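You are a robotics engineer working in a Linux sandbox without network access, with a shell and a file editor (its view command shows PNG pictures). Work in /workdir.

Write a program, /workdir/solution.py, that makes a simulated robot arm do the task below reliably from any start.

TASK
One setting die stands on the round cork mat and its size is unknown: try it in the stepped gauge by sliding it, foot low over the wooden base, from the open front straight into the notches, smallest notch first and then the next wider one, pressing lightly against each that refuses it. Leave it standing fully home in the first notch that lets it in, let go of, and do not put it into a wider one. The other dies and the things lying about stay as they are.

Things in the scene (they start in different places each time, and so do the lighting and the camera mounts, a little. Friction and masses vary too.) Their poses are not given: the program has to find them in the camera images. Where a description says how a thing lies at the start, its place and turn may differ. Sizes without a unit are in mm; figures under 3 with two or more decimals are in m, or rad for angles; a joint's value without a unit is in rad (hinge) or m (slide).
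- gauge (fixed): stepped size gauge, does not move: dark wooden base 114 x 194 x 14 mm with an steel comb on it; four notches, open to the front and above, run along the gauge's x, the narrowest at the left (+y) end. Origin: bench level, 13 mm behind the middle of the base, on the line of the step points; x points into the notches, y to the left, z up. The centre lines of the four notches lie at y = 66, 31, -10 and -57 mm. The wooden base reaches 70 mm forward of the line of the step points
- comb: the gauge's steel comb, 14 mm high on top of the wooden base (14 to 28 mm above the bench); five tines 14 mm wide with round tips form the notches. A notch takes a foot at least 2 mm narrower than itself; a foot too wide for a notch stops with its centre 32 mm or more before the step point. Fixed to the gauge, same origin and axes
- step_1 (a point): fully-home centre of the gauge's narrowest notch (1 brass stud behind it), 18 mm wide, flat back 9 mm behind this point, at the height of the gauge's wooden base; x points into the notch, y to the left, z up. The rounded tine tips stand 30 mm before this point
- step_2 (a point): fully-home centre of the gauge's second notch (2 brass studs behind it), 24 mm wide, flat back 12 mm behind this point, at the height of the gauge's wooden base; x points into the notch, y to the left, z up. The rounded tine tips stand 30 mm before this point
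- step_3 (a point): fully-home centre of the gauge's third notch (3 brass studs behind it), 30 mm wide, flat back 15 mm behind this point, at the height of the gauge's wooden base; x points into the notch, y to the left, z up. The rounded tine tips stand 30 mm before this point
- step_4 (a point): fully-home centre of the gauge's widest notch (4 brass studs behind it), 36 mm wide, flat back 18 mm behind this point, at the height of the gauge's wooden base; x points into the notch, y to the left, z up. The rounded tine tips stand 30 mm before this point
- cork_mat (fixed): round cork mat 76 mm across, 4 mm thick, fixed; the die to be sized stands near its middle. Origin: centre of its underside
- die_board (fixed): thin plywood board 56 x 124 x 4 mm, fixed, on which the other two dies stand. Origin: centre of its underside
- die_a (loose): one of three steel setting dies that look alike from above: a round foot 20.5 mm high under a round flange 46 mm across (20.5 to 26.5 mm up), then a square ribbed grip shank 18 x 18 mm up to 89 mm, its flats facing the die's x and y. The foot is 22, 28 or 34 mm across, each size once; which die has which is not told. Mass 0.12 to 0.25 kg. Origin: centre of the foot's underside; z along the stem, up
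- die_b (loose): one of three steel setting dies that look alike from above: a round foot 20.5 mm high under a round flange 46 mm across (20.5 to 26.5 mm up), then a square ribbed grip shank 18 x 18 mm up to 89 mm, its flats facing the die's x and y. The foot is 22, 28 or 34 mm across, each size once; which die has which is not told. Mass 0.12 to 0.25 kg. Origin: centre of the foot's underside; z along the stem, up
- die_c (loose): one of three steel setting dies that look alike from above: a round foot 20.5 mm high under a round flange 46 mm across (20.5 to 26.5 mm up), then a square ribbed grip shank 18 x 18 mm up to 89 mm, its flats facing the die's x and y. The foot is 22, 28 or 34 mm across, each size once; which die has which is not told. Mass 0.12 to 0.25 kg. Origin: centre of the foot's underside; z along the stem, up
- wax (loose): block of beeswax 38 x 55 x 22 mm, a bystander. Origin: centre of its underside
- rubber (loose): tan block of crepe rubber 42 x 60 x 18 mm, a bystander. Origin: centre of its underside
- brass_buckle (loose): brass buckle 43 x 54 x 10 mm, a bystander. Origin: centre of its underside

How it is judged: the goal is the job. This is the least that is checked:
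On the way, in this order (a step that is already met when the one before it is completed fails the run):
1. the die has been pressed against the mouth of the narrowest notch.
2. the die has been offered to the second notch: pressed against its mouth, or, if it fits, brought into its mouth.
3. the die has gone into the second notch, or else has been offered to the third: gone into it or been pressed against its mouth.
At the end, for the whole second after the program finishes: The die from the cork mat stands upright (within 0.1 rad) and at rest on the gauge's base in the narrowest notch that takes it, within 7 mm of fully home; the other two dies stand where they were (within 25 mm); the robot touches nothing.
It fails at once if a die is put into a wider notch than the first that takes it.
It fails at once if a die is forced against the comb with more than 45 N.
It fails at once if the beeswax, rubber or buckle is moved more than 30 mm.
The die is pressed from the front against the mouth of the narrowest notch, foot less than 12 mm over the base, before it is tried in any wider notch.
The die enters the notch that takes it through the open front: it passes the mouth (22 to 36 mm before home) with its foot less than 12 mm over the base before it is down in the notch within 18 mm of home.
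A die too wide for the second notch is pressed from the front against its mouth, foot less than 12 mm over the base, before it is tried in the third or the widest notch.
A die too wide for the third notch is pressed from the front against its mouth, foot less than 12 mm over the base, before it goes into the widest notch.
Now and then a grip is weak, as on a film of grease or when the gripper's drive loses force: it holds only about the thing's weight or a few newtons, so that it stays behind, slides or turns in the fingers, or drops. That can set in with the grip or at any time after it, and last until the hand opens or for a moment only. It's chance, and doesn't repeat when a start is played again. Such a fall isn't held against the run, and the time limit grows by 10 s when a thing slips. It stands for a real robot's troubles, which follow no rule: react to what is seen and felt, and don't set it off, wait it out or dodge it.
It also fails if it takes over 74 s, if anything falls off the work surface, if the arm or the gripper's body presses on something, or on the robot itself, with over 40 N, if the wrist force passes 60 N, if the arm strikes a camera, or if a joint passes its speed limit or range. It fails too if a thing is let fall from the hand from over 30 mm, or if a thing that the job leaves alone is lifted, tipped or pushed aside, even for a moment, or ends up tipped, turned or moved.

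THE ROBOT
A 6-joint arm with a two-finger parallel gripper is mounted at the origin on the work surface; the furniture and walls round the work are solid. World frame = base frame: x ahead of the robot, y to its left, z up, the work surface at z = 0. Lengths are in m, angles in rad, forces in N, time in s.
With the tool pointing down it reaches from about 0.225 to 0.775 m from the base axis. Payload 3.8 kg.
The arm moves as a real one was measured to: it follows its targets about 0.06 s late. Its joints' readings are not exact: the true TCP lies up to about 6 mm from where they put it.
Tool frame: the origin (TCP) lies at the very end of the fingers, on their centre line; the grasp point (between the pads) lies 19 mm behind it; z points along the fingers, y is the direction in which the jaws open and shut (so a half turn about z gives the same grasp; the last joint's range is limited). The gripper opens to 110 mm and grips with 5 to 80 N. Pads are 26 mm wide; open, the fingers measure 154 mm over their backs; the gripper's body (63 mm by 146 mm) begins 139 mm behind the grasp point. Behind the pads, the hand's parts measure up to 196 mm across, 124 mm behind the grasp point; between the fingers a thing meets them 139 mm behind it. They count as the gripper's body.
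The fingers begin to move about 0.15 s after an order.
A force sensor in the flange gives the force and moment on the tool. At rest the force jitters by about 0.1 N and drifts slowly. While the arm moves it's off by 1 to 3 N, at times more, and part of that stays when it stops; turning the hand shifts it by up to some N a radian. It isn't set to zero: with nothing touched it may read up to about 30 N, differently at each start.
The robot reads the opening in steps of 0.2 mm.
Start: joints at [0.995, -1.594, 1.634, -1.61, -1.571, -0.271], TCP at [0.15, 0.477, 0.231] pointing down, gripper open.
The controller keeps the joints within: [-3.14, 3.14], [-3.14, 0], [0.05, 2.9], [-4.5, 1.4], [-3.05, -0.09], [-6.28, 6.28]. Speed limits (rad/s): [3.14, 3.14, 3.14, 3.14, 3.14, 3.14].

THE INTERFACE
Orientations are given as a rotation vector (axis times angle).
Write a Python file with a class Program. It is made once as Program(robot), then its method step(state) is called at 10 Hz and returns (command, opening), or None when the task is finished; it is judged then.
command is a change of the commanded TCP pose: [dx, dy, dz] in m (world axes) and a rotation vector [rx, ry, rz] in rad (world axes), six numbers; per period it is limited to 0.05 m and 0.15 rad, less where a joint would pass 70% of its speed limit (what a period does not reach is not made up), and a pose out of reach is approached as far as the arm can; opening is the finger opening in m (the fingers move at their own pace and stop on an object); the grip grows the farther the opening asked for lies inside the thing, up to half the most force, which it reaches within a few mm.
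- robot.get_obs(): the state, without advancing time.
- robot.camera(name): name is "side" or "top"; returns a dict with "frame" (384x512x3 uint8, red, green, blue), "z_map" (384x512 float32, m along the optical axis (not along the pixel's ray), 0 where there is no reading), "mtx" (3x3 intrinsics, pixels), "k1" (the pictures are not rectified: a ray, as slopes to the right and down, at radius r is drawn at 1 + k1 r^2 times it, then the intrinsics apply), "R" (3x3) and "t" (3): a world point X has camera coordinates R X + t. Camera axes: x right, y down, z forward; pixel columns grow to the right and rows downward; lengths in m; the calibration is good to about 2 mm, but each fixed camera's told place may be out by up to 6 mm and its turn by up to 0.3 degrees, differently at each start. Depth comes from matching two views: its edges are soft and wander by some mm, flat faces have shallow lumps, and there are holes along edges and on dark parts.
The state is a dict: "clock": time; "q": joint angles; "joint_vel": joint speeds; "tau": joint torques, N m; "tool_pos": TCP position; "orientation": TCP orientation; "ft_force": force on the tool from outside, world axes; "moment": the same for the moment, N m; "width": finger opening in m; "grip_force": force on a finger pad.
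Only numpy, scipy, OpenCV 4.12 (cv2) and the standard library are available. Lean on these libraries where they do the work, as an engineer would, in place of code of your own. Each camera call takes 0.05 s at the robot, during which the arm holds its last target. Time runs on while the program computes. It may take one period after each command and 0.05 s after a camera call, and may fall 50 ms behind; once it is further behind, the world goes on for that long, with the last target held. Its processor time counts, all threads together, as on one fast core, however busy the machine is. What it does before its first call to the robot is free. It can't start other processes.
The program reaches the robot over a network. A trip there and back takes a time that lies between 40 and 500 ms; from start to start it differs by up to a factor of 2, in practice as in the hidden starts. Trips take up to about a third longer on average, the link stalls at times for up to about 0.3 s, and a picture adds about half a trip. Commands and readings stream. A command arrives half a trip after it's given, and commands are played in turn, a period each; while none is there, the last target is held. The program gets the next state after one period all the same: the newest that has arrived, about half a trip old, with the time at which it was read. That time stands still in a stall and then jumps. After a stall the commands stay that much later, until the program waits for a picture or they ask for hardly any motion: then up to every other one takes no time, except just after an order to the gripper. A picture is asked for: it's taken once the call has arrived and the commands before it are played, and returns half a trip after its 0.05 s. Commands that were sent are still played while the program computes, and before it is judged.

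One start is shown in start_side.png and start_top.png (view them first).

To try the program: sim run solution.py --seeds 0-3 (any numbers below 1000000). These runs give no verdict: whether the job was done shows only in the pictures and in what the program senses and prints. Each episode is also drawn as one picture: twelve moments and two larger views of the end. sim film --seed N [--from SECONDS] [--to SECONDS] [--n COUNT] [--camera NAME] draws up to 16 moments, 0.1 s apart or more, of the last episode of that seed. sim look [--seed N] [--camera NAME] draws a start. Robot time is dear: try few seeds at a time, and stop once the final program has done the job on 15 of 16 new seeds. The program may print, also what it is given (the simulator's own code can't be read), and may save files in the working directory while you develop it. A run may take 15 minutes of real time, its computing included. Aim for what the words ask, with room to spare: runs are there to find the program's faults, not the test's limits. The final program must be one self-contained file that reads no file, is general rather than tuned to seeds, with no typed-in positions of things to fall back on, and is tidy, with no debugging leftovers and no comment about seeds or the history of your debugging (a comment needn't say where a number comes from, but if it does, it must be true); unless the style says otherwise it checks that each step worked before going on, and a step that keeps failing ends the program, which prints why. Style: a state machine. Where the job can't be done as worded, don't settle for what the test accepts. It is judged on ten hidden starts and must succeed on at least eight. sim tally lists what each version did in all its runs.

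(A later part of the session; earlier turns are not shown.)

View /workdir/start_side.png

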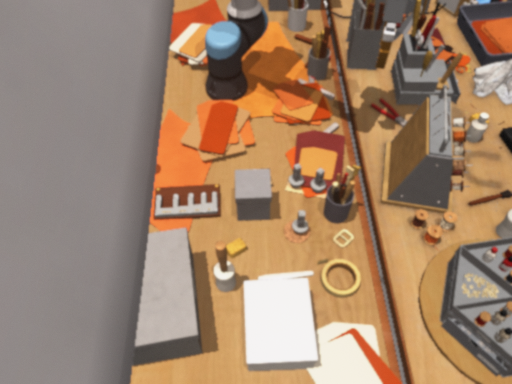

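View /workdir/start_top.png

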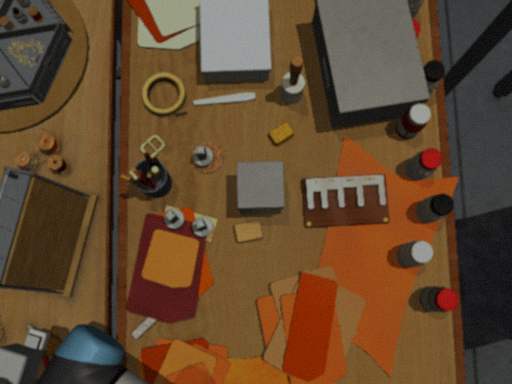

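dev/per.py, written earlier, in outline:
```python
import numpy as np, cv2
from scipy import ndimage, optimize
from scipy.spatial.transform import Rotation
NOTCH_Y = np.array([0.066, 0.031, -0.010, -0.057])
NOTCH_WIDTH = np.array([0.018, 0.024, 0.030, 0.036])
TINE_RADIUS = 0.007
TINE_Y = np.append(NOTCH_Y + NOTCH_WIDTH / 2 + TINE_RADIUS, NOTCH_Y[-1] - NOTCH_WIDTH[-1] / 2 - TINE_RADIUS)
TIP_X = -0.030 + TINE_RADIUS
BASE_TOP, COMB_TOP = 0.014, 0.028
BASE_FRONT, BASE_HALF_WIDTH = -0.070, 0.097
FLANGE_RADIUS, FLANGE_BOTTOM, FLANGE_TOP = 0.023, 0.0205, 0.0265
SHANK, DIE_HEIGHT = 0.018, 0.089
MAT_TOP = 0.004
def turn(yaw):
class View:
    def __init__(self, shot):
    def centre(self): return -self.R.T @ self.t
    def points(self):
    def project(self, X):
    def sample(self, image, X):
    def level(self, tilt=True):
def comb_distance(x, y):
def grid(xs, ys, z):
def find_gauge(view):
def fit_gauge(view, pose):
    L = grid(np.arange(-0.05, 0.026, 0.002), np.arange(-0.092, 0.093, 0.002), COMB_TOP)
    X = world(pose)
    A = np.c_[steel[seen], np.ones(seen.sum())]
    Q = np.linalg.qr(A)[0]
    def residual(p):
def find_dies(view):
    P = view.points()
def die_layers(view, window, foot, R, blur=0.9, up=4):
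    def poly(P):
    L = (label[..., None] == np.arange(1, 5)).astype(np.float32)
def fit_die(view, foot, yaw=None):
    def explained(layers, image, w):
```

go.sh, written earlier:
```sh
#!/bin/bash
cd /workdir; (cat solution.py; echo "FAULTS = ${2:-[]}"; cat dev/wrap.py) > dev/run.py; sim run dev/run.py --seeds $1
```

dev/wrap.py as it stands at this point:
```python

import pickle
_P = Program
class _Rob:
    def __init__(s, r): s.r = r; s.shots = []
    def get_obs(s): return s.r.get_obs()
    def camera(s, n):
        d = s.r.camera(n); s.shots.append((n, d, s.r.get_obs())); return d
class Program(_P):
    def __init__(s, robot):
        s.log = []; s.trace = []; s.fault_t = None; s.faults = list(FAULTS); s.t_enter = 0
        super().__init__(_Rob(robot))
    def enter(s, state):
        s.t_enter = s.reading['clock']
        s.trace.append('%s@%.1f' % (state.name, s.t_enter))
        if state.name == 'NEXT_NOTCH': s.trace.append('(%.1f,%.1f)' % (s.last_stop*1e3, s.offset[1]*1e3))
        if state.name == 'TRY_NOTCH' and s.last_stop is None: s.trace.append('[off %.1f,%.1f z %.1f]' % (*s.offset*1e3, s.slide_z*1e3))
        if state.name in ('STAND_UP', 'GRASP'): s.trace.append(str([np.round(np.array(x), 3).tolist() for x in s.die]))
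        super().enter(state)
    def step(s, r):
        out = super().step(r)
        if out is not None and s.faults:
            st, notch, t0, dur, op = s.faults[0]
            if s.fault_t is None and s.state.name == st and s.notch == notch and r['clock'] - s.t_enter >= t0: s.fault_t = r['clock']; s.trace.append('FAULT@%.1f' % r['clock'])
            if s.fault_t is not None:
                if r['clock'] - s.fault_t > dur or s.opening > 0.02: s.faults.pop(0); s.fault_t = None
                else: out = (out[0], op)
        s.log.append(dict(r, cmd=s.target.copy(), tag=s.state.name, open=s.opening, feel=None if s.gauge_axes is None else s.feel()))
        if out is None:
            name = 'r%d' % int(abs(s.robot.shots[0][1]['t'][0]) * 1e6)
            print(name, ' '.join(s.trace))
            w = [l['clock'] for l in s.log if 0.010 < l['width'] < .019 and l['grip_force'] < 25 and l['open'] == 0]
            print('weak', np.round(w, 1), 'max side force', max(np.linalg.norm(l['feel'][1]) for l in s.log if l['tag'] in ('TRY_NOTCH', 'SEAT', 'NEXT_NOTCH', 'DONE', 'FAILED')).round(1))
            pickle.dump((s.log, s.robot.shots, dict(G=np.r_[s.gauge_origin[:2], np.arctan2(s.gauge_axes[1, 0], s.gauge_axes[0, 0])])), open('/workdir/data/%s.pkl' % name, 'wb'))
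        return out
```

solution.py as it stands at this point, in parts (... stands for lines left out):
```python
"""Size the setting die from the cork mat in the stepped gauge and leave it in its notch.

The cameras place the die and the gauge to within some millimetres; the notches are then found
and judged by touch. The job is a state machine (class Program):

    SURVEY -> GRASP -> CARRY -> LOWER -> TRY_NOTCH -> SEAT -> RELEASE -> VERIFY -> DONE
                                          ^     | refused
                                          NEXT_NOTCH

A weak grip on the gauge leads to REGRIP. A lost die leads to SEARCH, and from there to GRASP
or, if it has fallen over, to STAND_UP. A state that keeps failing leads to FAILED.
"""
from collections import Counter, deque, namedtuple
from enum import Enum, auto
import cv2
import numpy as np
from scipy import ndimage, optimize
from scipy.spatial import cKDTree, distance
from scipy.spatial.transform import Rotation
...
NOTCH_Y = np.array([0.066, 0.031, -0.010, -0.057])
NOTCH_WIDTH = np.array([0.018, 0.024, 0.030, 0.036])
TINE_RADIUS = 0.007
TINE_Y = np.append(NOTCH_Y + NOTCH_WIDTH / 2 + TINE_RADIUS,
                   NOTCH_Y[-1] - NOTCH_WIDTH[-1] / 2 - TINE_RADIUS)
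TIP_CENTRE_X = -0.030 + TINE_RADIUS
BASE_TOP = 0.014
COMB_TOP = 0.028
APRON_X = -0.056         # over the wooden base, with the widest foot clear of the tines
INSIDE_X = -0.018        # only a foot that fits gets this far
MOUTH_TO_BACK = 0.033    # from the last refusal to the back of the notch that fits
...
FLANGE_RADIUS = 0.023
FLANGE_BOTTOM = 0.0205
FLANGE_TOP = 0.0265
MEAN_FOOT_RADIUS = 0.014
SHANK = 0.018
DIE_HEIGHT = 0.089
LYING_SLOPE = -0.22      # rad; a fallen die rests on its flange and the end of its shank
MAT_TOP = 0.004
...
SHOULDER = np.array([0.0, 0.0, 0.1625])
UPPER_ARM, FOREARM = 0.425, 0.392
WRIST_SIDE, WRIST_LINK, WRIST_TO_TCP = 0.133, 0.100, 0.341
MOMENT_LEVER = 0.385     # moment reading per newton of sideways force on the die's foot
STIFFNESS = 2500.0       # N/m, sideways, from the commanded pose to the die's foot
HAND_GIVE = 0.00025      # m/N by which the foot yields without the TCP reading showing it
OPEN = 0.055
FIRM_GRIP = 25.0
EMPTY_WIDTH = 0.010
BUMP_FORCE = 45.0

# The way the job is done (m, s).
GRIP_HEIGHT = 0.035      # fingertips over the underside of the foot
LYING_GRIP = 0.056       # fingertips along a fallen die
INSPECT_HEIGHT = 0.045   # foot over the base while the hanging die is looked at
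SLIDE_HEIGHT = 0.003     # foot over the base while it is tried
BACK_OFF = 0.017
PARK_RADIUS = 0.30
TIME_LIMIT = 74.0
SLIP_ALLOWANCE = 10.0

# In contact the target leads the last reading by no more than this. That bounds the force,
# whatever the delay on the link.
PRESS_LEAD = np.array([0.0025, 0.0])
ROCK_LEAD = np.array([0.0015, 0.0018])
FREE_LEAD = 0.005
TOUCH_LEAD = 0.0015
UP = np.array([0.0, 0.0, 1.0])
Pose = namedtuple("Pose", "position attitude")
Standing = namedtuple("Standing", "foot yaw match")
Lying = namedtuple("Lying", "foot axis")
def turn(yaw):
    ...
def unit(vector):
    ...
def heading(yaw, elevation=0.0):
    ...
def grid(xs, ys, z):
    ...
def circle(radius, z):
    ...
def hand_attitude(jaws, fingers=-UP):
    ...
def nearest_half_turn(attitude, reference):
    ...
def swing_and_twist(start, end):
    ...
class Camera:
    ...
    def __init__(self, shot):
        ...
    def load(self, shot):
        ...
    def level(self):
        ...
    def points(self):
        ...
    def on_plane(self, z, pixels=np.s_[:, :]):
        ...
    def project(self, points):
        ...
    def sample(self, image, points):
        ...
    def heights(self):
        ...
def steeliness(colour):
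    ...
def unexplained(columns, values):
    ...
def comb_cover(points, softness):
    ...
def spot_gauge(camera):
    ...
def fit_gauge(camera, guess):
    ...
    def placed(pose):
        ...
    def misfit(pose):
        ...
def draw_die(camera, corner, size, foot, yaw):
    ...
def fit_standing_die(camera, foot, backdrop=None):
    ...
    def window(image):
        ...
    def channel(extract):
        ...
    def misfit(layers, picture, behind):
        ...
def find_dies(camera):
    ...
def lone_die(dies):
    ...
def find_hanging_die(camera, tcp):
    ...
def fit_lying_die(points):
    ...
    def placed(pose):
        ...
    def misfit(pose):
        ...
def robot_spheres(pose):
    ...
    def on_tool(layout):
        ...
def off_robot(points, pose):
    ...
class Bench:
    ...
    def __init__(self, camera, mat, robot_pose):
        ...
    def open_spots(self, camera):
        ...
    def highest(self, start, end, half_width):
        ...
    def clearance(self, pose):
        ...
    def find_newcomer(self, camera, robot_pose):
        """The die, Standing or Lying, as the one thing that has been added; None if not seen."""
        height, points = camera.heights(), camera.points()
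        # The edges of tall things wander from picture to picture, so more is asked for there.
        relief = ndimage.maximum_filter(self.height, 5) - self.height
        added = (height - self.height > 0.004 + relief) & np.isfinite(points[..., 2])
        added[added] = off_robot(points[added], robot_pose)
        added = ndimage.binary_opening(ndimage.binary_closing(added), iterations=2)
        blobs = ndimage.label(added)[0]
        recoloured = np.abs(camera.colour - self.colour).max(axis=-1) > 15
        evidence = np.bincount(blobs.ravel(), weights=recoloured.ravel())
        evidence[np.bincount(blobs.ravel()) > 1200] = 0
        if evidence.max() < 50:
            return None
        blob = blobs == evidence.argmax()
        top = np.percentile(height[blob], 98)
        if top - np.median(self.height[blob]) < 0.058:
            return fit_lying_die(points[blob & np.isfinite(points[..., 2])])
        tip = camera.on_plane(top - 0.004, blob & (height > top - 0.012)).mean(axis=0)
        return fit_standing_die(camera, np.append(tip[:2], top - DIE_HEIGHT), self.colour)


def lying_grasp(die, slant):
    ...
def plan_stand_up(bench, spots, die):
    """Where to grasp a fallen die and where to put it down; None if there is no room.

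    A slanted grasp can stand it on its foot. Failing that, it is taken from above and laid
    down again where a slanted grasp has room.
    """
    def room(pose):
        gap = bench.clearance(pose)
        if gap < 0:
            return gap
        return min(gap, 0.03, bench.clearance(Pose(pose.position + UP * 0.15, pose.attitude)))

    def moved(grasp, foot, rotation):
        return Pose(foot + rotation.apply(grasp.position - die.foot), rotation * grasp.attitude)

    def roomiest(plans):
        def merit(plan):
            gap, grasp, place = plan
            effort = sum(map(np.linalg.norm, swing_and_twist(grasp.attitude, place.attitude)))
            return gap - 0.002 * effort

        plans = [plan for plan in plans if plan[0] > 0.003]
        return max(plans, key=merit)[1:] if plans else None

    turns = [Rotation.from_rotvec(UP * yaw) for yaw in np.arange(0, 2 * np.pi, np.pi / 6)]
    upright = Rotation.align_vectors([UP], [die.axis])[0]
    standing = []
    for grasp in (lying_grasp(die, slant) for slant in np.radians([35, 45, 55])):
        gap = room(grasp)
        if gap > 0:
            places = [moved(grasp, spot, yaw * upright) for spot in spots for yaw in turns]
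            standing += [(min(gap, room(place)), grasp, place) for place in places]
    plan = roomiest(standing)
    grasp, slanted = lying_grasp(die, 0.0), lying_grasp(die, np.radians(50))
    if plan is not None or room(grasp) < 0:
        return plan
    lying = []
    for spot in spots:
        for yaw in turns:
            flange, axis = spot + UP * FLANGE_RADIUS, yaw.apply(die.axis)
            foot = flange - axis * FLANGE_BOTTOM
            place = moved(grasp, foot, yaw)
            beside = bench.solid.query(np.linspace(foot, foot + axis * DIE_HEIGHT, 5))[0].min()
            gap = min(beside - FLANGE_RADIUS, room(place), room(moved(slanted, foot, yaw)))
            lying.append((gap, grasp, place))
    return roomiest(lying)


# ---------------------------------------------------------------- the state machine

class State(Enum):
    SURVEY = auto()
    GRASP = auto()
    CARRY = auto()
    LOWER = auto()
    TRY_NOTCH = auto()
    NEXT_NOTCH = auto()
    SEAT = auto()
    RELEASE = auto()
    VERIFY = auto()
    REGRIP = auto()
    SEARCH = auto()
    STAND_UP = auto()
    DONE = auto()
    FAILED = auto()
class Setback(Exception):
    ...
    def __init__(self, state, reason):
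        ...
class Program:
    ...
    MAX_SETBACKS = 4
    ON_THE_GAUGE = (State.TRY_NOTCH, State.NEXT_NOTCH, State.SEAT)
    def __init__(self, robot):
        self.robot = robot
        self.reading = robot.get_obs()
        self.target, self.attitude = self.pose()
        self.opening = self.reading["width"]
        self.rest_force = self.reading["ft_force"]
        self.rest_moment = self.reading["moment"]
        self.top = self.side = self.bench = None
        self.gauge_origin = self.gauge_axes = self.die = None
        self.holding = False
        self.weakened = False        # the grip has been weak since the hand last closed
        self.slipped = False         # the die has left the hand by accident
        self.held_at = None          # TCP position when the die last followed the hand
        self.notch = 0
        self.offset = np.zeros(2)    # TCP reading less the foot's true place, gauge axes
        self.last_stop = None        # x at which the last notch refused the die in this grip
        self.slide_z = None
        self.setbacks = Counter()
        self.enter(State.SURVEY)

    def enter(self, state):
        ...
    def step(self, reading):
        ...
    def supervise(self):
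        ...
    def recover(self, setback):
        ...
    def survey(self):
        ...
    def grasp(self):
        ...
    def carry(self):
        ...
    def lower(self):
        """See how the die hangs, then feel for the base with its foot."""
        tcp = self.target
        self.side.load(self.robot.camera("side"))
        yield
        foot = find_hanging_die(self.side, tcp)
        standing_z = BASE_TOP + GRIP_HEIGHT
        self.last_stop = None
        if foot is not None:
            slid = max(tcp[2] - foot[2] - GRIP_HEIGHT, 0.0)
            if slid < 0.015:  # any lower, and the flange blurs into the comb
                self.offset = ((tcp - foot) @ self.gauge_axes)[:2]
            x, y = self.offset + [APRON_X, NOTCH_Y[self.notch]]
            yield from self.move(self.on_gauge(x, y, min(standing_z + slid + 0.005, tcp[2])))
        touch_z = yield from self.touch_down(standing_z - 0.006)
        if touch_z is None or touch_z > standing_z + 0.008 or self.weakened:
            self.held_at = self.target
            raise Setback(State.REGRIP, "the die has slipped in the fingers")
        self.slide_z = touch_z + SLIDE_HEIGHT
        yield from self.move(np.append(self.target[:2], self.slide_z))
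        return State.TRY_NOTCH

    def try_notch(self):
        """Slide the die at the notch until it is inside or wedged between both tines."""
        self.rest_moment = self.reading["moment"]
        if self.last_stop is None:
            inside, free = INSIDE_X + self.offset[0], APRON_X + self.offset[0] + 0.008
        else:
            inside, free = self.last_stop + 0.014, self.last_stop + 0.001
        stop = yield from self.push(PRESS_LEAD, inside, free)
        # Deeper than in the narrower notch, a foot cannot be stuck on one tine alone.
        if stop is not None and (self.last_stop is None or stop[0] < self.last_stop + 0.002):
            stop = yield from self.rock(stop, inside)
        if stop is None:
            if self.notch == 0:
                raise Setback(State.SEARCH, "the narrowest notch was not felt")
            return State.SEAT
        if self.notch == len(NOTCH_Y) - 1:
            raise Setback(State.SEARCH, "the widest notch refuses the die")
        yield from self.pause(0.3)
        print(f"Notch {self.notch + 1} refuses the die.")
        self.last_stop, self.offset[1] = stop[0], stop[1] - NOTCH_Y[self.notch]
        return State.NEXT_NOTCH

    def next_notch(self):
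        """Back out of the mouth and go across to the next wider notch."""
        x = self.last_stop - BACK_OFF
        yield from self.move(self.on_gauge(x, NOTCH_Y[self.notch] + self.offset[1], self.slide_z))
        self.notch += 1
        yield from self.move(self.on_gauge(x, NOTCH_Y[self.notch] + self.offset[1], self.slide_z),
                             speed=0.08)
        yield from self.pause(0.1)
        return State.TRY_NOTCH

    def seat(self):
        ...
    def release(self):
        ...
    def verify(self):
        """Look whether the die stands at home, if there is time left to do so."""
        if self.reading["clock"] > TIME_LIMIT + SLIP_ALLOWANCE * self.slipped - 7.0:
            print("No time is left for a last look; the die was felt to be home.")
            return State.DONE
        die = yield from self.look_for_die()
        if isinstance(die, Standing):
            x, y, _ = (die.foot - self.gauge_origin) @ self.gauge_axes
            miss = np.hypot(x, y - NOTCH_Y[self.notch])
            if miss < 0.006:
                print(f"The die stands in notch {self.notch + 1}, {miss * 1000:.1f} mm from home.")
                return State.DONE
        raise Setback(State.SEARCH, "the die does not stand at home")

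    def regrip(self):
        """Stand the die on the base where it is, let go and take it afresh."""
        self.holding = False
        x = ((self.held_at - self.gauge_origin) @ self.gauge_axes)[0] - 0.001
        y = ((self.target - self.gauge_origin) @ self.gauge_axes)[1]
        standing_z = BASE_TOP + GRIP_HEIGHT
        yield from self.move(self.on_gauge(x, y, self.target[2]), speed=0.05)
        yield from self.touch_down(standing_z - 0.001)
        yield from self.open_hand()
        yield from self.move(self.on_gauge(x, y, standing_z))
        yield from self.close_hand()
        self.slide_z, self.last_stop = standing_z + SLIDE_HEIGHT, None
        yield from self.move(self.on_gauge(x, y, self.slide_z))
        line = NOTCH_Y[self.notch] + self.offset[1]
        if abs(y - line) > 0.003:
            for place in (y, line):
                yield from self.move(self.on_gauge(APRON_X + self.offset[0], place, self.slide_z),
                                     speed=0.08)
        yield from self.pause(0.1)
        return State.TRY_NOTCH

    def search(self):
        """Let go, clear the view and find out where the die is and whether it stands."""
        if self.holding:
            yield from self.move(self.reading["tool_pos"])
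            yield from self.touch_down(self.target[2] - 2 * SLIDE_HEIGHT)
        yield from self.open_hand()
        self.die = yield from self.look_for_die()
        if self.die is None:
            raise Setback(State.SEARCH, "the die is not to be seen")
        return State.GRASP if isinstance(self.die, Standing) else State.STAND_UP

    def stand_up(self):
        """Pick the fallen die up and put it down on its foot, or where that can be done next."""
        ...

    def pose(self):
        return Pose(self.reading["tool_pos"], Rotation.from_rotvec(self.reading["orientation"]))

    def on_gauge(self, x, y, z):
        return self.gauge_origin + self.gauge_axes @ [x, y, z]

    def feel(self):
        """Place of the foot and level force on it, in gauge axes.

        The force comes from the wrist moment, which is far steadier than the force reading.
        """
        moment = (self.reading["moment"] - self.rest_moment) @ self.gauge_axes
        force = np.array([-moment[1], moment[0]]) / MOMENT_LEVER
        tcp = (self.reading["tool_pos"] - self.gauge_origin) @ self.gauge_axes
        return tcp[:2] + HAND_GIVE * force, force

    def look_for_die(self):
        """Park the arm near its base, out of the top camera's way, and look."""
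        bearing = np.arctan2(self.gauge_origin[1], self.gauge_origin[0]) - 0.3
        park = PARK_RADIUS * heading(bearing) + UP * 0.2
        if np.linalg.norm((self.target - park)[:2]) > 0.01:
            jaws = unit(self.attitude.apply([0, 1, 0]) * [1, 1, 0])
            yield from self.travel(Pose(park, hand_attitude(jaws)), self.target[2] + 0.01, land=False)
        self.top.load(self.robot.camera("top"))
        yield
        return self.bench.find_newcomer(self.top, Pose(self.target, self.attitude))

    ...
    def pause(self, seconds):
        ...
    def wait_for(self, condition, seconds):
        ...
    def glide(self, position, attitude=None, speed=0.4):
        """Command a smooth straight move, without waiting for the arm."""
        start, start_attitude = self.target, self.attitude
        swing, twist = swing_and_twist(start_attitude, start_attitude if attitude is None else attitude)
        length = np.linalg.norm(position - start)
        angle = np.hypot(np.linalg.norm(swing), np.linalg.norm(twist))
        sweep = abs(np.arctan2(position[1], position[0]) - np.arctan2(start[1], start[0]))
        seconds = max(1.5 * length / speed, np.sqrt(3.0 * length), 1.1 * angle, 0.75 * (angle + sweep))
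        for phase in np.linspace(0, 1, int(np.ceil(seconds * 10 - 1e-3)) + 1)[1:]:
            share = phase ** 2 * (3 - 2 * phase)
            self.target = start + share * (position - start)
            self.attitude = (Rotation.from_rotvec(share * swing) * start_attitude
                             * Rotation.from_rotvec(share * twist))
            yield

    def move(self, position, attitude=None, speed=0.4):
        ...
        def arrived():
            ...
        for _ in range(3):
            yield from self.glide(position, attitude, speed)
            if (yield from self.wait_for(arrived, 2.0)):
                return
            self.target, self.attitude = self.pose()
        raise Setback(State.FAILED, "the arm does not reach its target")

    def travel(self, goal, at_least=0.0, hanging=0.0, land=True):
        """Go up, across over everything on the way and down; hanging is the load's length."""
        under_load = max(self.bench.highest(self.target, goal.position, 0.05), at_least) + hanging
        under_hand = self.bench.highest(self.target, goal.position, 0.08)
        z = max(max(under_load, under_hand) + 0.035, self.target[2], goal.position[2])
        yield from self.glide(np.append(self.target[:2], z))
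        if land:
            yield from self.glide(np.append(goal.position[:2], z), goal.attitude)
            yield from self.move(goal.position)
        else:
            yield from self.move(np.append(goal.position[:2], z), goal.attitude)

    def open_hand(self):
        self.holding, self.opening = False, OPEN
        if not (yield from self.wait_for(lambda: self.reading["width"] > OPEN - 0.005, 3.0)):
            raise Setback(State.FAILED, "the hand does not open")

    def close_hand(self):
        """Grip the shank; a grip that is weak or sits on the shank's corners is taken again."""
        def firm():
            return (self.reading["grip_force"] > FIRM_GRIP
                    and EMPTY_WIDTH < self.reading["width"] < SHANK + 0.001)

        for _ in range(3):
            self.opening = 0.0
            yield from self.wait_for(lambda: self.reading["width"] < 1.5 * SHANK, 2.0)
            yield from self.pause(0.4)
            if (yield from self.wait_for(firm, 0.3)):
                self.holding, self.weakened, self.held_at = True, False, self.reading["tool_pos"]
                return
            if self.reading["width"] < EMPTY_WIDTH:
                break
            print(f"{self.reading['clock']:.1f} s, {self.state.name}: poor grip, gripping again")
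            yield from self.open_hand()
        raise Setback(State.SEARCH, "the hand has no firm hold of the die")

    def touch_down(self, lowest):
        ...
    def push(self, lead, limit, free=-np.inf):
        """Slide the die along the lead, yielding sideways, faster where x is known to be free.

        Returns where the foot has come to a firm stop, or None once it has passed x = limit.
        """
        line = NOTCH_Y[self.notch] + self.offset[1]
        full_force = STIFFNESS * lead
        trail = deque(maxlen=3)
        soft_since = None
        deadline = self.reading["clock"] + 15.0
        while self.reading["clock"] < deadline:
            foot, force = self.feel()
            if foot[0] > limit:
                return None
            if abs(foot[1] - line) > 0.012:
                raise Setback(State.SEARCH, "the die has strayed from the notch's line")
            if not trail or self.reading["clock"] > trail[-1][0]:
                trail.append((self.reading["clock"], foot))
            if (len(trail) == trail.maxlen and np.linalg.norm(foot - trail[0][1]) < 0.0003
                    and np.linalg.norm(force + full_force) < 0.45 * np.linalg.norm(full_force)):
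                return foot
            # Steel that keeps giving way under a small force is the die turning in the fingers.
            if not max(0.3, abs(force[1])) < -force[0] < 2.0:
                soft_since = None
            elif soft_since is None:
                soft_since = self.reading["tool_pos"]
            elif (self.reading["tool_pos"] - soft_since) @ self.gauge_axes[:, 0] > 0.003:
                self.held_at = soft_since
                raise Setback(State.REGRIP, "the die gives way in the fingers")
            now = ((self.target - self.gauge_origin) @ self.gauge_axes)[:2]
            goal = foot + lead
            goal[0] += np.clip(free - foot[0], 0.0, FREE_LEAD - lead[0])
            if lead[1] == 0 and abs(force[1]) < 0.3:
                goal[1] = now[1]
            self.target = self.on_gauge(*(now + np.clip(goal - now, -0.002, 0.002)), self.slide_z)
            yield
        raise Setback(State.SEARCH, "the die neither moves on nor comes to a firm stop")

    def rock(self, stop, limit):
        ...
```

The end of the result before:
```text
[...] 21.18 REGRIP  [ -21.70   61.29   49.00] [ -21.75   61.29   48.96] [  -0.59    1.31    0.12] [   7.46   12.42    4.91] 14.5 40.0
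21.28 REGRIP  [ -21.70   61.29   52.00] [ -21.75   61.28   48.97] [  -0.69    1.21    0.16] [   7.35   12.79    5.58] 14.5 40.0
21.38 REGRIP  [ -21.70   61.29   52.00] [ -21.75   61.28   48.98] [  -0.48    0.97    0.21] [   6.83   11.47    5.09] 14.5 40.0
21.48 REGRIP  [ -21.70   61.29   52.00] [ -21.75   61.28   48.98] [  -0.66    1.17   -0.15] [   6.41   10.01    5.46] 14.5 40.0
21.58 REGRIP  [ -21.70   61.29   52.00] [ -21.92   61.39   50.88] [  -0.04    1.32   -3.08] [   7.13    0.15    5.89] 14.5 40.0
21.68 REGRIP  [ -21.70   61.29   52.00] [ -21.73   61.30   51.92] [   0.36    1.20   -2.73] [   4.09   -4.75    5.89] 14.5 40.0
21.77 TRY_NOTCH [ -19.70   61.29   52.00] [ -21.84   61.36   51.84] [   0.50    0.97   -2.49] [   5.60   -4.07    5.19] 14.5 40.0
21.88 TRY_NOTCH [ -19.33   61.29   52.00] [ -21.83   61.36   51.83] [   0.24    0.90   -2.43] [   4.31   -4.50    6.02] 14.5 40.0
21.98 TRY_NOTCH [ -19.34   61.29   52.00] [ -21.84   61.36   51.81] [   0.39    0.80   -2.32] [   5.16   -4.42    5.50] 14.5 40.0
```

```bash
cd /workdir; cat > dev/margins.py <<'E'
import pickle,numpy as np,glob,sys,os
sys.path.insert(0,'dev')
from per import turn
for f in sorted(glob.glob('data/r*.pkl'),key=os.path.getmtime)[-int(sys.argv[1]):]:
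    log,_,info=pickle.load(open(f,'rb')); R=turn(info['G'][2])
    out=[];s=None;best=0;res=[]
    for a,l in zip(log,log[1:]):
        if l['tag'] in('TRY_NOTCH','SEAT') and .3<-l['feel'][1][0]<3:
            if s is None: s=l['tool_pos']
            d=(l['tool_pos']-s)@R; best=max(best,d[0]-abs(d[1]))
        else:
            if best>.001: out.append((round(l['clock'],1),round(float(best)*1e3,1)))
            s=None;best=0
    st=0
    for a,l in zip(log,log[1:]):
        if l['tag']=='NEXT_NOTCH':
            dy=abs(((l['cmd']-a['cmd'])@R)[1]); dx=abs(((l['cmd']-a['cmd'])@R)[0])
            if st==0 and dx<1e-6 and dy<1e-6 and a['tag']=='NEXT_NOTCH': st=1
            if st==1 and dy>5e-4: res.append(np.round(l['feel'][1],2).tolist()); st=2
        else: st=0
    print(f,out,'after back-off',res)
E
python3 dev/margins.py 30
python3 - <<'E'
s=open('/workdir/solution.py').read()
def rep(a,b):
    global s
    assert s.count(a)==1,a
    s=s.replace(a,b)
rep("FIRM_GRIP = 25.0\nEMPTY_WIDTH = 0.010\n","FIRM_GRIP = 25.0\nEMPTY_WIDTH = 0.010\nASKEW_WIDTH = 0.0225     # any wider, and the shank is held by opposite corners\n")
rep("""< self.reading["width"] < SHANK + 0.001)""","""< self.reading["width"] < ASKEW_WIDTH)""")
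rep('''"""Grip the shank; a grip that is weak or sits on the shank's corners is taken again."""''','''"""Grip the shank; a grip that is weak or too wide is taken again."""''')
rep("""        angle = np.hypot(np.linalg.norm(swing), np.linalg.norm(twist))
""","""        angle = 1.3 * np.linalg.norm(swing) + np.linalg.norm(twist)
""")
rep("0.75 * (angle + sweep)","0.85 * (angle + sweep)")
a=s.index("    def travel("); b=s.index("    def open_hand")
s=s[:a]+'''    def cross_over(self, goal, at_least=0.0, hanging=0.0):
        """Go up and across to above the goal, over everything; hanging is the load's length."""
        under_load = max(self.bench.highest(self.target, goal.position, 0.05), at_least) + hanging
        under_hand = self.bench.highest(self.target, goal.position, 0.08)
        z = max(max(under_load, under_hand) + 0.035, self.target[2], goal.position[2])
        yield from self.glide(np.append(self.target[:2], z))
        yield from self.move(np.append(goal.position[:2], z), goal.attitude)

    def travel(self, goal, at_least=0.0, hanging=0.0):
        yield from self.cross_over(goal, at_least, hanging)
        yield from self.move(goal.position)

'''+s[b:]
rep("""            jaws = unit(self.attitude.apply([0, 1, 0]) * [1, 1, 0])
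            yield from self.travel(Pose(park, hand_attitude(jaws)), self.target[2] + 0.01, land=False)
""","""            jaws = unit(self.attitude.apply([0, 1, 0]) * [1, 1, 0])
            last_joint = self.reading["q"][5]
            unwind = Rotation.from_rotvec(UP * (np.clip(last_joint, -2.0, 2.0) - last_joint))
            yield from self.cross_over(Pose(park, hand_attitude(jaws) * unwind))
""")
rep("park = PARK_RADIUS * heading(bearing) + UP * 0.2","park = PARK_RADIUS * heading(bearing) + UP * PARK_HEIGHT")
rep("PARK_RADIUS = 0.30\n","PARK_RADIUS, PARK_HEIGHT = 0.30, 0.25\n")
rep("""        die = yield from self.look_for_die()
        if isinstance(die, Standing):
            x, y, _ = (die.foot - self.gauge_origin) @ self.gauge_axes
            miss = np.hypot(x, y - NOTCH_Y[self.notch])
            if miss < 0.006:
                print(f"The die stands in notch {self.notch + 1}, {miss * 1000:.1f} mm from home.")
                return State.DONE
""","""        home = self.on_gauge(0.0, NOTCH_Y[self.notch], BASE_TOP)
        for _ in range(2):
            die = yield from self.look_for_die()
            miss = np.linalg.norm((die.foot - home)[:2]) if isinstance(die, Standing) else np.inf
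            if miss < 0.006:
                print(f"The die stands in notch {self.notch + 1}, {miss * 1000:.1f} mm from home.")
                return State.DONE
""")
rep("touch_z > standing_z + 0.008","touch_z > standing_z + 0.005")
rep("        return fit_standing_die(camera, np.append(tip[:2], top - DIE_HEIGHT), self.colour)","        foot = np.append(tip[:2], max(top + 0.002 - DIE_HEIGHT, 0.0))\n        return fit_standing_die(camera, foot, self.colour)")
rep("""        self.rest_moment = self.reading["moment"]
        if self.last_stop is None:""","""        self.rest_moment = yield from self.steady_moment()
        if self.last_stop is None:""")
s=s.replace("        yield from self.pause(0.1)\n","")
rep("""    def feel(self):""","""    def steady_moment(self):
        moments = []
        for _ in range(3):
            yield
            moments.append(self.reading["moment"])
        return np.median(moments, axis=0)

    def feel(self):""")
open('/workdir/solution.py','w').write(s)
w=open('/workdir/dev/wrap.py').read()
w=w.replace("        out = super().step(r)\n","        if HIDE and s.holding: r = dict(r, grip_force=40.0)\n        out = super().step(r)\n")
w=w.replace("        super().enter(state)","        if state.name == 'GRASP': s.die = s.die._replace(yaw=s.die.yaw + YAWERR)\n        super().enter(state)")
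w=w.replace("print('weak', np.round(w, 1),","print('weak', np.round(w[:1] + w[-1:], 1), len(w), 'widths', sorted(set(round(float(l['width'])*1e3) for l in s.log if l['tag'] == 'TRY_NOTCH')),")
open('/workdir/dev/wrap.py','w').write(w)
print('patched')
E
```

```text
data/r98710.pkl [] after back-off [[-0.16, 0.04], [-0.12, -0.02]]
data/r105368.pkl [] after back-off [[0.11, 0.08], [-0.03, 0.04]]
data/r100297.pkl [] after back-off [[-0.04, 0.0], [0.05, 0.01], [0.06, -0.03]]
data/r109281.pkl [] after back-off [[-0.03, -0.02], [0.01, 0.01], [0.0, -0.03]]
data/r100978.pkl [] after back-off [[-0.4, 0.06]]
data/r72978.pkl [] after back-off []
data/r78450.pkl [] after back-off [[0.05, -0.04], [0.02, -0.08]]
data/r101390.pkl [] after back-off [[-0.09, 0.01]]
data/r97773.pkl [] after back-off [[0.02, -0.04], [-0.02, -0.0]]
data/r91463.pkl [(13.3, 1.5), (19.9, 1.4)] after back-off [[-0.01, -0.03]]
data/r88012.pkl [] after back-off [[0.03, -0.0], [-0.1, -0.02]]
data/r76130.pkl [] after back-off [[-0.42, 0.05], [-0.04, -0.06]]
data/r111430.pkl [] after back-off [[0.05, -0.04], [-0.02, 0.0], [-0.06, 0.02]]
data/r111144.pkl [(18.8, 6.2)] after back-off [[-0.06, -0.07]]
data/r105074.pkl [] after back-off [[-0.43, -0.01], [-0.4, 0.02]]
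patched
```

```bash
cd /workdir; python3 - <<'E'
s=open('/workdir/solution.py').read()
def rep(a,b):
    global s
    assert s.count(a)==1,a
    s=s.replace(a,b)
a=s.index("            # Steel that keeps giving way"); b=s.index("            now = ((self.target")
s=s[:a]+'''            # Steel that keeps giving way, without turning the foot aside, is a die that slips.
            if -force[0] < TOUCH_FORCE:
                given = 0.0
            elif abs(force[1]) < max(1.5, -force[0]):
                given += foot[0] - before[0] - abs(foot[1] - before[1])
            if given > 0.003:
                self.held_at = self.reading["tool_pos"] - given * self.gauge_axes[:, 0]
                raise Setback(State.REGRIP, "the die gives way in the fingers")
            before = foot
'''+s[b:]
rep("        soft_since = None\n","        before, given = self.feel()[0], 0.0\n")
s=s.replace("abs(force[1]) < 0.3:","abs(force[1]) < TOUCH_FORCE:")
rep("BUMP_FORCE = 45.0\n","TOUCH_FORCE = 0.3\nBUMP_FORCE = 45.0\n")
rep("""        x = self.last_stop - BACK_OFF
        yield from self.move(self.on_gauge(x, NOTCH_Y[self.notch] + self.offset[1], self.slide_z))
""","""        x, y = self.last_stop - BACK_OFF, NOTCH_Y[self.notch] + self.offset[1]
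        yield from self.move(self.on_gauge(x, y, self.slide_z))
        if self.level_force((yield from self.steady_moment()))[0] > TOUCH_FORCE:
            self.held_at = self.on_gauge(self.last_stop, y, self.slide_z)
            raise Setback(State.REGRIP, "the die drags on the base")
""")
a=s.index("    def feel(self):"); b=s.index("    def look_for_die")
s=s[:a]+'''    def level_force(self, moment):
        """Force on the foot in gauge axes, from the wrist moment: far steadier than the force."""
        moment = (moment - self.rest_moment) @ self.gauge_axes
        return np.array([-moment[1], moment[0]]) / MOMENT_LEVER

    def feel(self):
        """Place of the foot and level force on it, in gauge axes."""
        force = self.level_force(self.reading["moment"])
        return self.in_gauge(self.reading["tool_pos"]) + HAND_GIVE * force, force

'''+s[b:]
rep("""    def steady_moment(self):""","""    def in_gauge(self, position):
        return ((position - self.gauge_origin) @ self.gauge_axes)[:2]

    def steady_moment(self):""")
rep("now = ((self.target - self.gauge_origin) @ self.gauge_axes)[:2]","now = self.in_gauge(self.target)")
rep("""        x = ((self.held_at - self.gauge_origin) @ self.gauge_axes)[0] - 0.001
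        y = ((self.target - self.gauge_origin) @ self.gauge_axes)[1]
""","""        x, y = self.in_gauge(self.held_at)[0] - 0.001, self.in_gauge(self.target)[1]
""")
open('/workdir/solution.py','w').write(s)
E
dev/go.sh 12,13 "[]" 0 0.3;  dev/go.sh 16 "[('TRY_NOTCH',0,0.5,30,0.0192),('NEXT_NOTCH',0,0.0,30,0.0192),('SEAT',1,0.0,30,0.0192)]" 1; dev/go.sh 17 "[('TRY_NOTCH',1,0.5,30,0.0181),('NEXT_NOTCH',1,0.0,30,0.0181)]" 1
```

```text
seed 12: ran (31.19 s, 0.58 s of it while the program computed)
  peaks (forces smoothed over 0.04 s; joint_speed as a share of its limit): {'wrist_N': 18.11, 'joint_speed': 0.29}
  printed:
    Notch 1 refuses the die.
    Notch 2 refuses the die.
    Notch 3 takes the die.
    The die stands in notch 3, 0.9 mm from home.
    r76130 SURVEY@0.0 GRASP@0.0 [[0.654, 0.164, 0.004], 1.361, 0.973] CARRY@6.1 LOWER@9.1 TRY_NOTCH@11.6 [off 3.3,-4.0 z 52.2] NEXT_NOTCH@15.3 (-36.9,-5.3) TRY_NOTCH@17.0 NEXT_NOTCH@19.5 (-32.6,-5.2) TRY_NOTCH@21.4 SEAT@24.4 RELEASE@26.2 VERIFY@27.6 DONE@29.8
    weak [] 0 widths [16, 17] max side force 7.0
seed 13: ran (38.4 s, 0.47 s of it while the program computed)
  peaks (forces smoothed over 0.04 s; joint_speed as a share of its limit): {'wrist_N': 17.26, 'joint_speed': 0.56}
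  printed:
    Notch 1 refuses the die.
    Notch 2 refuses the die.
    Notch 3 refuses the die.
    Notch 4 takes the die.
    The die stands in notch 4, 0.5 mm from home.
    r111430 SURVEY@0.0 GRASP@0.0 [[0.557, 0.192, 0.004], 0.314, 0.973] CARRY@5.6 LOWER@8.7 TRY_NOTCH@11.8 [off -3.5,-3.6 z 51.8] NEXT_NOTCH@15.4 (-46.3,-4.8) TRY_NOTCH@17.2 NEXT_NOTCH@19.7 (-43.6,-4.3) TRY_NOTCH@21.8 NEXT_NOTCH@24.7 (-39.1,-4.2) TRY_NOTCH@26.7 SEAT@30.0 RELEASE@32.4 VERIFY@33.9 DONE@37.0
    weak [] 0 widths [16] max side force 8.1
seed 12 drawn, picture: /workdir/pics/film_32_12.png
seed 13 drawn, picture: /workdir/pics/film_32_13.png
2 run
seed 16: ran (64.43 s, 0.52 s of it while the program computed)
  peaks (forces smoothed over 0.04 s; joint_speed as a share of its limit): {'wrist_N': 15.68, 'joint_speed': 0.41}
  printed:
    17.8 s, TRY_NOTCH: the narrowest notch was not felt
    Notch 1 refuses the die.
    36.4 s, TRY_NOTCH: the die gives way in the fingers
    Notch 2 refuses the die.
    Notch 3 refuses the die.
    Notch 4 takes the die.
    The die stands in notch 4, 0.7 mm from home.
    r96314 SURVEY@0.0 GRASP@0.0 [[0.626, 0.177, 0.004], 1.361, 0.894] CARRY@6.3 LOWER@9.8 TRY_NOTCH@13.1 [off 3.0,-2.0 z 52.3] FAULT@13.6 SEARCH@17.8 GRASP@22.5 [[0.476, -0.052, 0.015], 1.361, 0.9639999866485596] CARRY@25.7 LOWER@27.2 TRY_NOTCH@29.9 [off 1.9,-1.6 z 53.0] NEXT_NOTCH@33.6 (-41.4,-2.3) FAULT@33.6 TRY_NOTCH@35.6 REGRIP@36.4 TRY_NOTCH@40.2 [off 1.9,-2.3 z 52.0] NEXT_NOTCH@46.0 (-34.9,-1.8) TRY_NOTCH@48.0 NEXT_NOTCH@50.8 (-30.7,-2.3) TRY_NOTCH@52.9 SEAT@56.6 RELEASE@59.1 VERIFY@60.6 DONE@63.0
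    weak [] 0 widths [16, 17, 19] max side force 8.6
seed 16 drawn, picture: /workdir/pics/film_33_16.png
1 run
seed 17: ran (64.93 s, 0.63 s of it while the program computed)
  peaks (forces smoothed over 0.04 s; joint_speed as a share of its limit): {'wrist_N': 44.33, 'joint_speed': 0.57}
  printed:
    13.2 s, TRY_NOTCH: the die gives way in the fingers
    Notch 1 refuses the die.
    24.8 s, SEAT: the back of the notch is not where it should be
    41.5 s, TRY_NOTCH: the die gives way in the fingers
    Notch 2 refuses the die.
    49.8 s, TRY_NOTCH: the die gives way in the fingers
    Notch 3 takes the die.
    The die stands in notch 3, 1.1 mm from home.
    r108359 SURVEY@0.0 GRASP@0.1 [[0.646, 0.216, 0.004], 0.105, 0.89] CARRY@5.3 LOWER@8.8 TRY_NOTCH@11.1 [off 0.3,-1.7 z 52.3] REGRIP@13.2 TRY_NOTCH@15.6 [off 0.3,-1.7 z 52.0] NEXT_NOTCH@18.2 (-33.3,-3.1) TRY_NOTCH@20.0 FAULT@20.5 SEAT@23.0 SEARCH@24.8 GRASP@30.1 [[0.499, -0.093, 0.016], 0.0, 0.9409999847412109] CARRY@33.2 LOWER@36.0 TRY_NOTCH@38.6 [off 7.4,-1.5 z 53.5] REGRIP@41.5 TRY_NOTCH@44.5 [off 7.4,-1.5 z 52.0] NEXT_NOTCH@47.1 (-24.9,-3.0) FAULT@47.1 TRY_NOTCH@49.1 REGRIP@49.8 TRY_NOTCH@53.2 [off 7.4,-3.0 z 52.0] SEAT@57.5 RELEASE@59.0 VERIFY@60.5 DONE@63.5
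    weak [49.9 51.2] 14 widths [16, 18] max side force 23.5
seed 17 drawn, picture: /workdir/pics/film_34_17.png
1 run
```

```bash
cd /workdir; cat > dev/show2.py <<'E'
import pickle,sys,numpy as np
sys.path.insert(0,'dev')
from per import turn
np.set_printoptions(formatter={'float':lambda x:'%6.1f'%x})
log,shots,info=pickle.load(open('data/%s.pkl'%sys.argv[1],'rb')); G=info['G']; R=turn(G[2]); o=np.r_[G[:2],0]
f0=log[0]['ft_force']; rg=list(map(float,sys.argv[2:]))
for l in log:
    if any(a<=l['clock']<=b for a,b in zip(rg[::2],rg[1::2])):
        print('%5.2f %-7s'%(l['clock'],l['tag'][:7]),(l['cmd']-o)@R*1e3,(l['tool_pos']-o)@R*1e3,(l['ft_force']-f0)@R,'%6.2f %6.2f'%tuple(l['feel'][1]),'%.1f %.1f'%(l['width']*1e3,l['grip_force']))
print('peak',[(round(l['clock'],1),l['tag']) for l in log if np.linalg.norm(l['ft_force']-f0)>22])
E
python3 dev/show2.py r108359 12.2 13.6 40.2 42.0 48.8 50.5
```

```text
12.24 TRY_NOT [ -42.5   64.3   52.3] [ -45.1   64.3   52.1] [  -1.9   -2.8   -1.3]   0.06  -0.03 15.9 40.0
12.33 TRY_NOT [ -41.7   64.3   52.3] [ -44.2   64.3   52.1] [  -1.2   -2.9   -1.1]   0.00  -0.03 15.9 40.0
12.44 TRY_NOT [ -40.5   64.3   52.3] [ -43.0   64.3   52.1] [  -1.9   -2.3   -1.8]   0.14  -0.09 15.9 40.0
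12.54 TRY_NOT [ -39.8   64.3   52.3] [ -42.3   64.3   52.1] [  -1.8   -2.7   -1.8]   0.06   0.03 15.9 40.0
12.64 TRY_NOT [ -38.8   64.3   52.3] [ -41.3   64.3   52.1] [  -2.0   -3.1   -1.4]   0.06   0.02 15.9 40.0
12.74 TRY_NOT [ -37.8   64.3   52.3] [ -40.3   64.3   52.1] [  -1.9   -2.7   -1.7]   0.17   0.01 15.9 40.0
12.83 TRY_NOT [ -37.1   64.3   52.3] [ -39.5   64.3   52.1] [  -1.4   -3.0   -1.9]  -0.24  -0.10 15.9 40.0
12.94 TRY_NOT [ -36.1   64.1   52.3] [ -38.5   64.2   52.1] [  -2.2   -3.2   -1.7]  -0.50  -0.41 15.9 40.0
13.04 TRY_NOT [ -35.3   64.1   52.3] [ -37.7   64.2   52.1] [  -1.8   -3.4   -0.9]  -0.54  -0.45 15.9 40.0
13.14 TRY_NOT [ -34.5   64.1   52.3] [ -36.9   64.2   52.1] [  -2.1   -3.8   -1.4]  -0.58  -0.36 15.9 40.0
13.24 REGRIP  [ -37.0   64.1   52.3] [ -36.0   64.1   52.1] [  -2.4   -3.8   -1.1]  -0.56  -0.49 15.9 40.0
13.33 REGRIP  [ -37.0   64.1   52.3] [ -35.2   64.1   52.1] [  -2.1   -3.8   -1.6]  -0.62  -0.50 15.9 32.4
13.43 REGRIP  [ -37.0   64.1   52.3] [ -35.6   64.0   52.1] [  -1.5   -3.1   -1.6]   0.30   0.06 15.9 32.4
13.53 REGRIP  [ -37.0   64.1   51.7] [ -37.1   64.2   52.1] [  -1.7   -2.4   -1.0]  -0.07  -0.06 15.9 32.4
40.27 TRY_NOT [ -32.3   29.5   53.5] [ -34.8   29.6   53.3] [  -1.3   -2.4   -1.8]  -0.01   0.07 15.7 40.0
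40.38 TRY_NOT [ -31.5   29.5   53.5] [ -34.0   29.5   53.3] [  -1.5   -3.2   -1.3]   0.01   0.10 15.7 40.0
40.48 TRY_NOT [ -30.8   29.5   53.5] [ -33.3   29.5   53.3] [  -1.7   -2.9   -0.9]   0.05   0.09 15.7 40.0
40.58 TRY_NOT [ -30.3   29.5   53.5] [ -32.8   29.5   53.3] [  -2.2   -2.9   -1.3]   0.01   0.05 15.7 40.0
40.67 TRY_NOT [ -29.6   29.5   53.5] [ -32.1   29.6   53.3] [  -2.2   -2.1   -1.2]   0.09   0.01 15.7 40.0
40.77 TRY_NOT [ -29.0   29.4   53.5] [ -31.4   29.5   53.3] [  -2.5   -2.4   -1.3]  -0.34  -0.44 15.7 40.0
40.88 TRY_NOT [ -28.6   29.2   53.5] [ -30.8   29.4   53.3] [  -2.5   -3.2   -1.4]  -0.89  -0.96 15.7 40.0
40.98 TRY_NOT [ -28.1   29.1   53.5] [ -30.3   29.4   53.3] [  -2.9   -3.2   -1.3]  -0.99  -1.17 15.7 40.0
41.08 TRY_NOT [ -27.4   29.0   53.5] [ -29.6   29.3   53.3] [  -3.3   -3.3   -1.5]  -0.94  -1.15 15.7 40.0
41.17 TRY_NOT [ -26.8   28.9   53.5] [ -29.1   29.2   53.3] [  -2.6   -3.3   -1.3]  -1.03  -1.08 15.7 40.0
41.27 TRY_NOT [ -26.4   28.8   53.5] [ -28.7   29.0   53.2] [  -3.0   -3.7   -1.6]  -1.01  -1.09 15.7 40.0
41.38 TRY_NOT [ -25.8   28.6   53.5] [ -28.1   28.9   53.3] [  -3.4   -3.2   -1.3]  -0.95  -1.20 15.7 40.0
41.48 REGRIP  [ -28.4   28.6   53.5] [ -27.4   28.9   53.3] [  -3.2   -3.2   -1.8]  -1.00  -1.17 15.7 40.0
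41.57 REGRIP  [ -28.4   28.6   52.9] [ -27.0   28.7   53.3] [  -3.1   -3.9   -1.1]  -1.06  -1.15 15.7 40.0
41.67 REGRIP  [ -28.4   28.6   52.3] [ -26.5   28.6   53.3] [  -3.0   -3.7   -1.3]  -1.00  -1.14 15.7 40.0
41.77 REGRIP  [ -28.4   28.6   51.8] [ -27.0   28.5   53.3] [  -0.8   -2.0   -1.5]   0.21   0.03 15.7 40.0
41.88 REGRIP  [ -28.4   28.6   51.5] [ -28.6   28.7   53.0] [  -1.1   -2.0   -1.9]  -0.12   0.04 15.7 40.0
41.98 REGRIP  [ -28.4   28.6   51.0] [ -28.6   28.7   52.5] [  -1.6   -1.9   -1.8]   0.02  -0.03 15.7 40.0
48.88 NEXT_NO [ -41.9  -13.0   52.0] [ -41.8   -5.7   52.3] [  -1.8   -2.0    0.9]  -0.27   0.64 18.1 40.0
48.98 NEXT_NO [ -41.9  -13.0   52.0] [ -41.9  -10.6   52.0] [  -2.0   -2.5    0.4]   0.09  -0.15 18.1 40.0
49.08 TRY_NOT [ -41.9  -13.0   52.0] [ -41.9  -12.8   52.0] [  -0.6   -2.0    0.6]  -0.03  -0.04 18.1 40.0
49.17 TRY_NOT [ -41.9  -13.0   52.0] [ -41.9  -13.0   52.0] [  -0.6   -1.5    0.6]   0.03   0.26 18.1 40.0
49.27 TRY_NOT [ -41.9  -13.0   52.0] [ -41.9  -13.0   52.0] [  -0.8   -1.6    0.6]   0.01   0.21 18.1 40.0
49.38 TRY_NOT [ -39.9  -13.0   52.0] [ -41.9  -12.9   52.0] [  -0.7   -1.5    0.6]  -0.02  -0.04 18.1 40.0
49.48 TRY_NOT [ -37.9  -13.0   52.0] [ -41.9  -12.9   52.0] [  -0.6   -1.5    0.6]  -0.03  -0.02 18.1 40.0
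49.58 TRY_NOT [ -36.9  -13.0   52.0] [ -41.8  -12.9   52.0] [  -1.3   -1.3    0.9]  -0.27  -0.00 18.1 40.0
49.67 TRY_NOT [ -35.4  -13.0   52.0] [ -40.3  -13.0   52.0] [  -1.0   -1.4    1.6]  -0.47  -0.00 18.1 40.0
49.77 REGRIP  [ -37.3  -13.0   52.0] [ -38.2  -13.0   52.0] [  -1.4   -2.0    0.9]  -0.30   0.01 18.1 40.0
49.88 REGRIP  [ -39.2  -13.0   52.0] [ -37.0  -13.0   52.0] [  -1.9   -1.9    1.5]  -0.43  -0.00 18.1 0.5
49.98 REGRIP  [ -39.2  -13.0   52.0] [ -35.8  -13.0   52.0] [  -1.4   -1.9    1.4]   0.02   0.02 18.1 0.5
50.08 REGRIP  [ -39.2  -13.0   52.0] [ -37.1  -13.0   51.9] [  -1.2   -2.7    0.6]  -0.18  -0.15 18.1 0.1
50.17 REGRIP  [ -39.2  -13.0   52.0] [ -38.8  -13.0   52.0] [  -0.4   -2.3   -0.1]  -0.02   0.06 18.1 0.2
50.27 REGRIP  [ -39.2  -13.0   51.4] [ -39.2  -13.0   52.0] [  -0.5   -2.7   -0.1]  -0.04   0.05 18.1 0.1
50.38 REGRIP  [ -39.2  -13.0   50.8] [ -39.2  -13.0   52.0] [  -0.6   -3.1   -0.2]  -0.11  -0.00 18.1 0.1
50.48 REGRIP  [ -39.2  -13.0   50.5] [ -39.2  -13.0   52.0] [  -0.7   -2.8   -0.0]  -0.10  -0.00 18.1 0.1
peak [(48.6, 'NEXT_NOTCH'), (48.7, 'NEXT_NOTCH'), (48.8, 'NEXT_NOTCH')]
```

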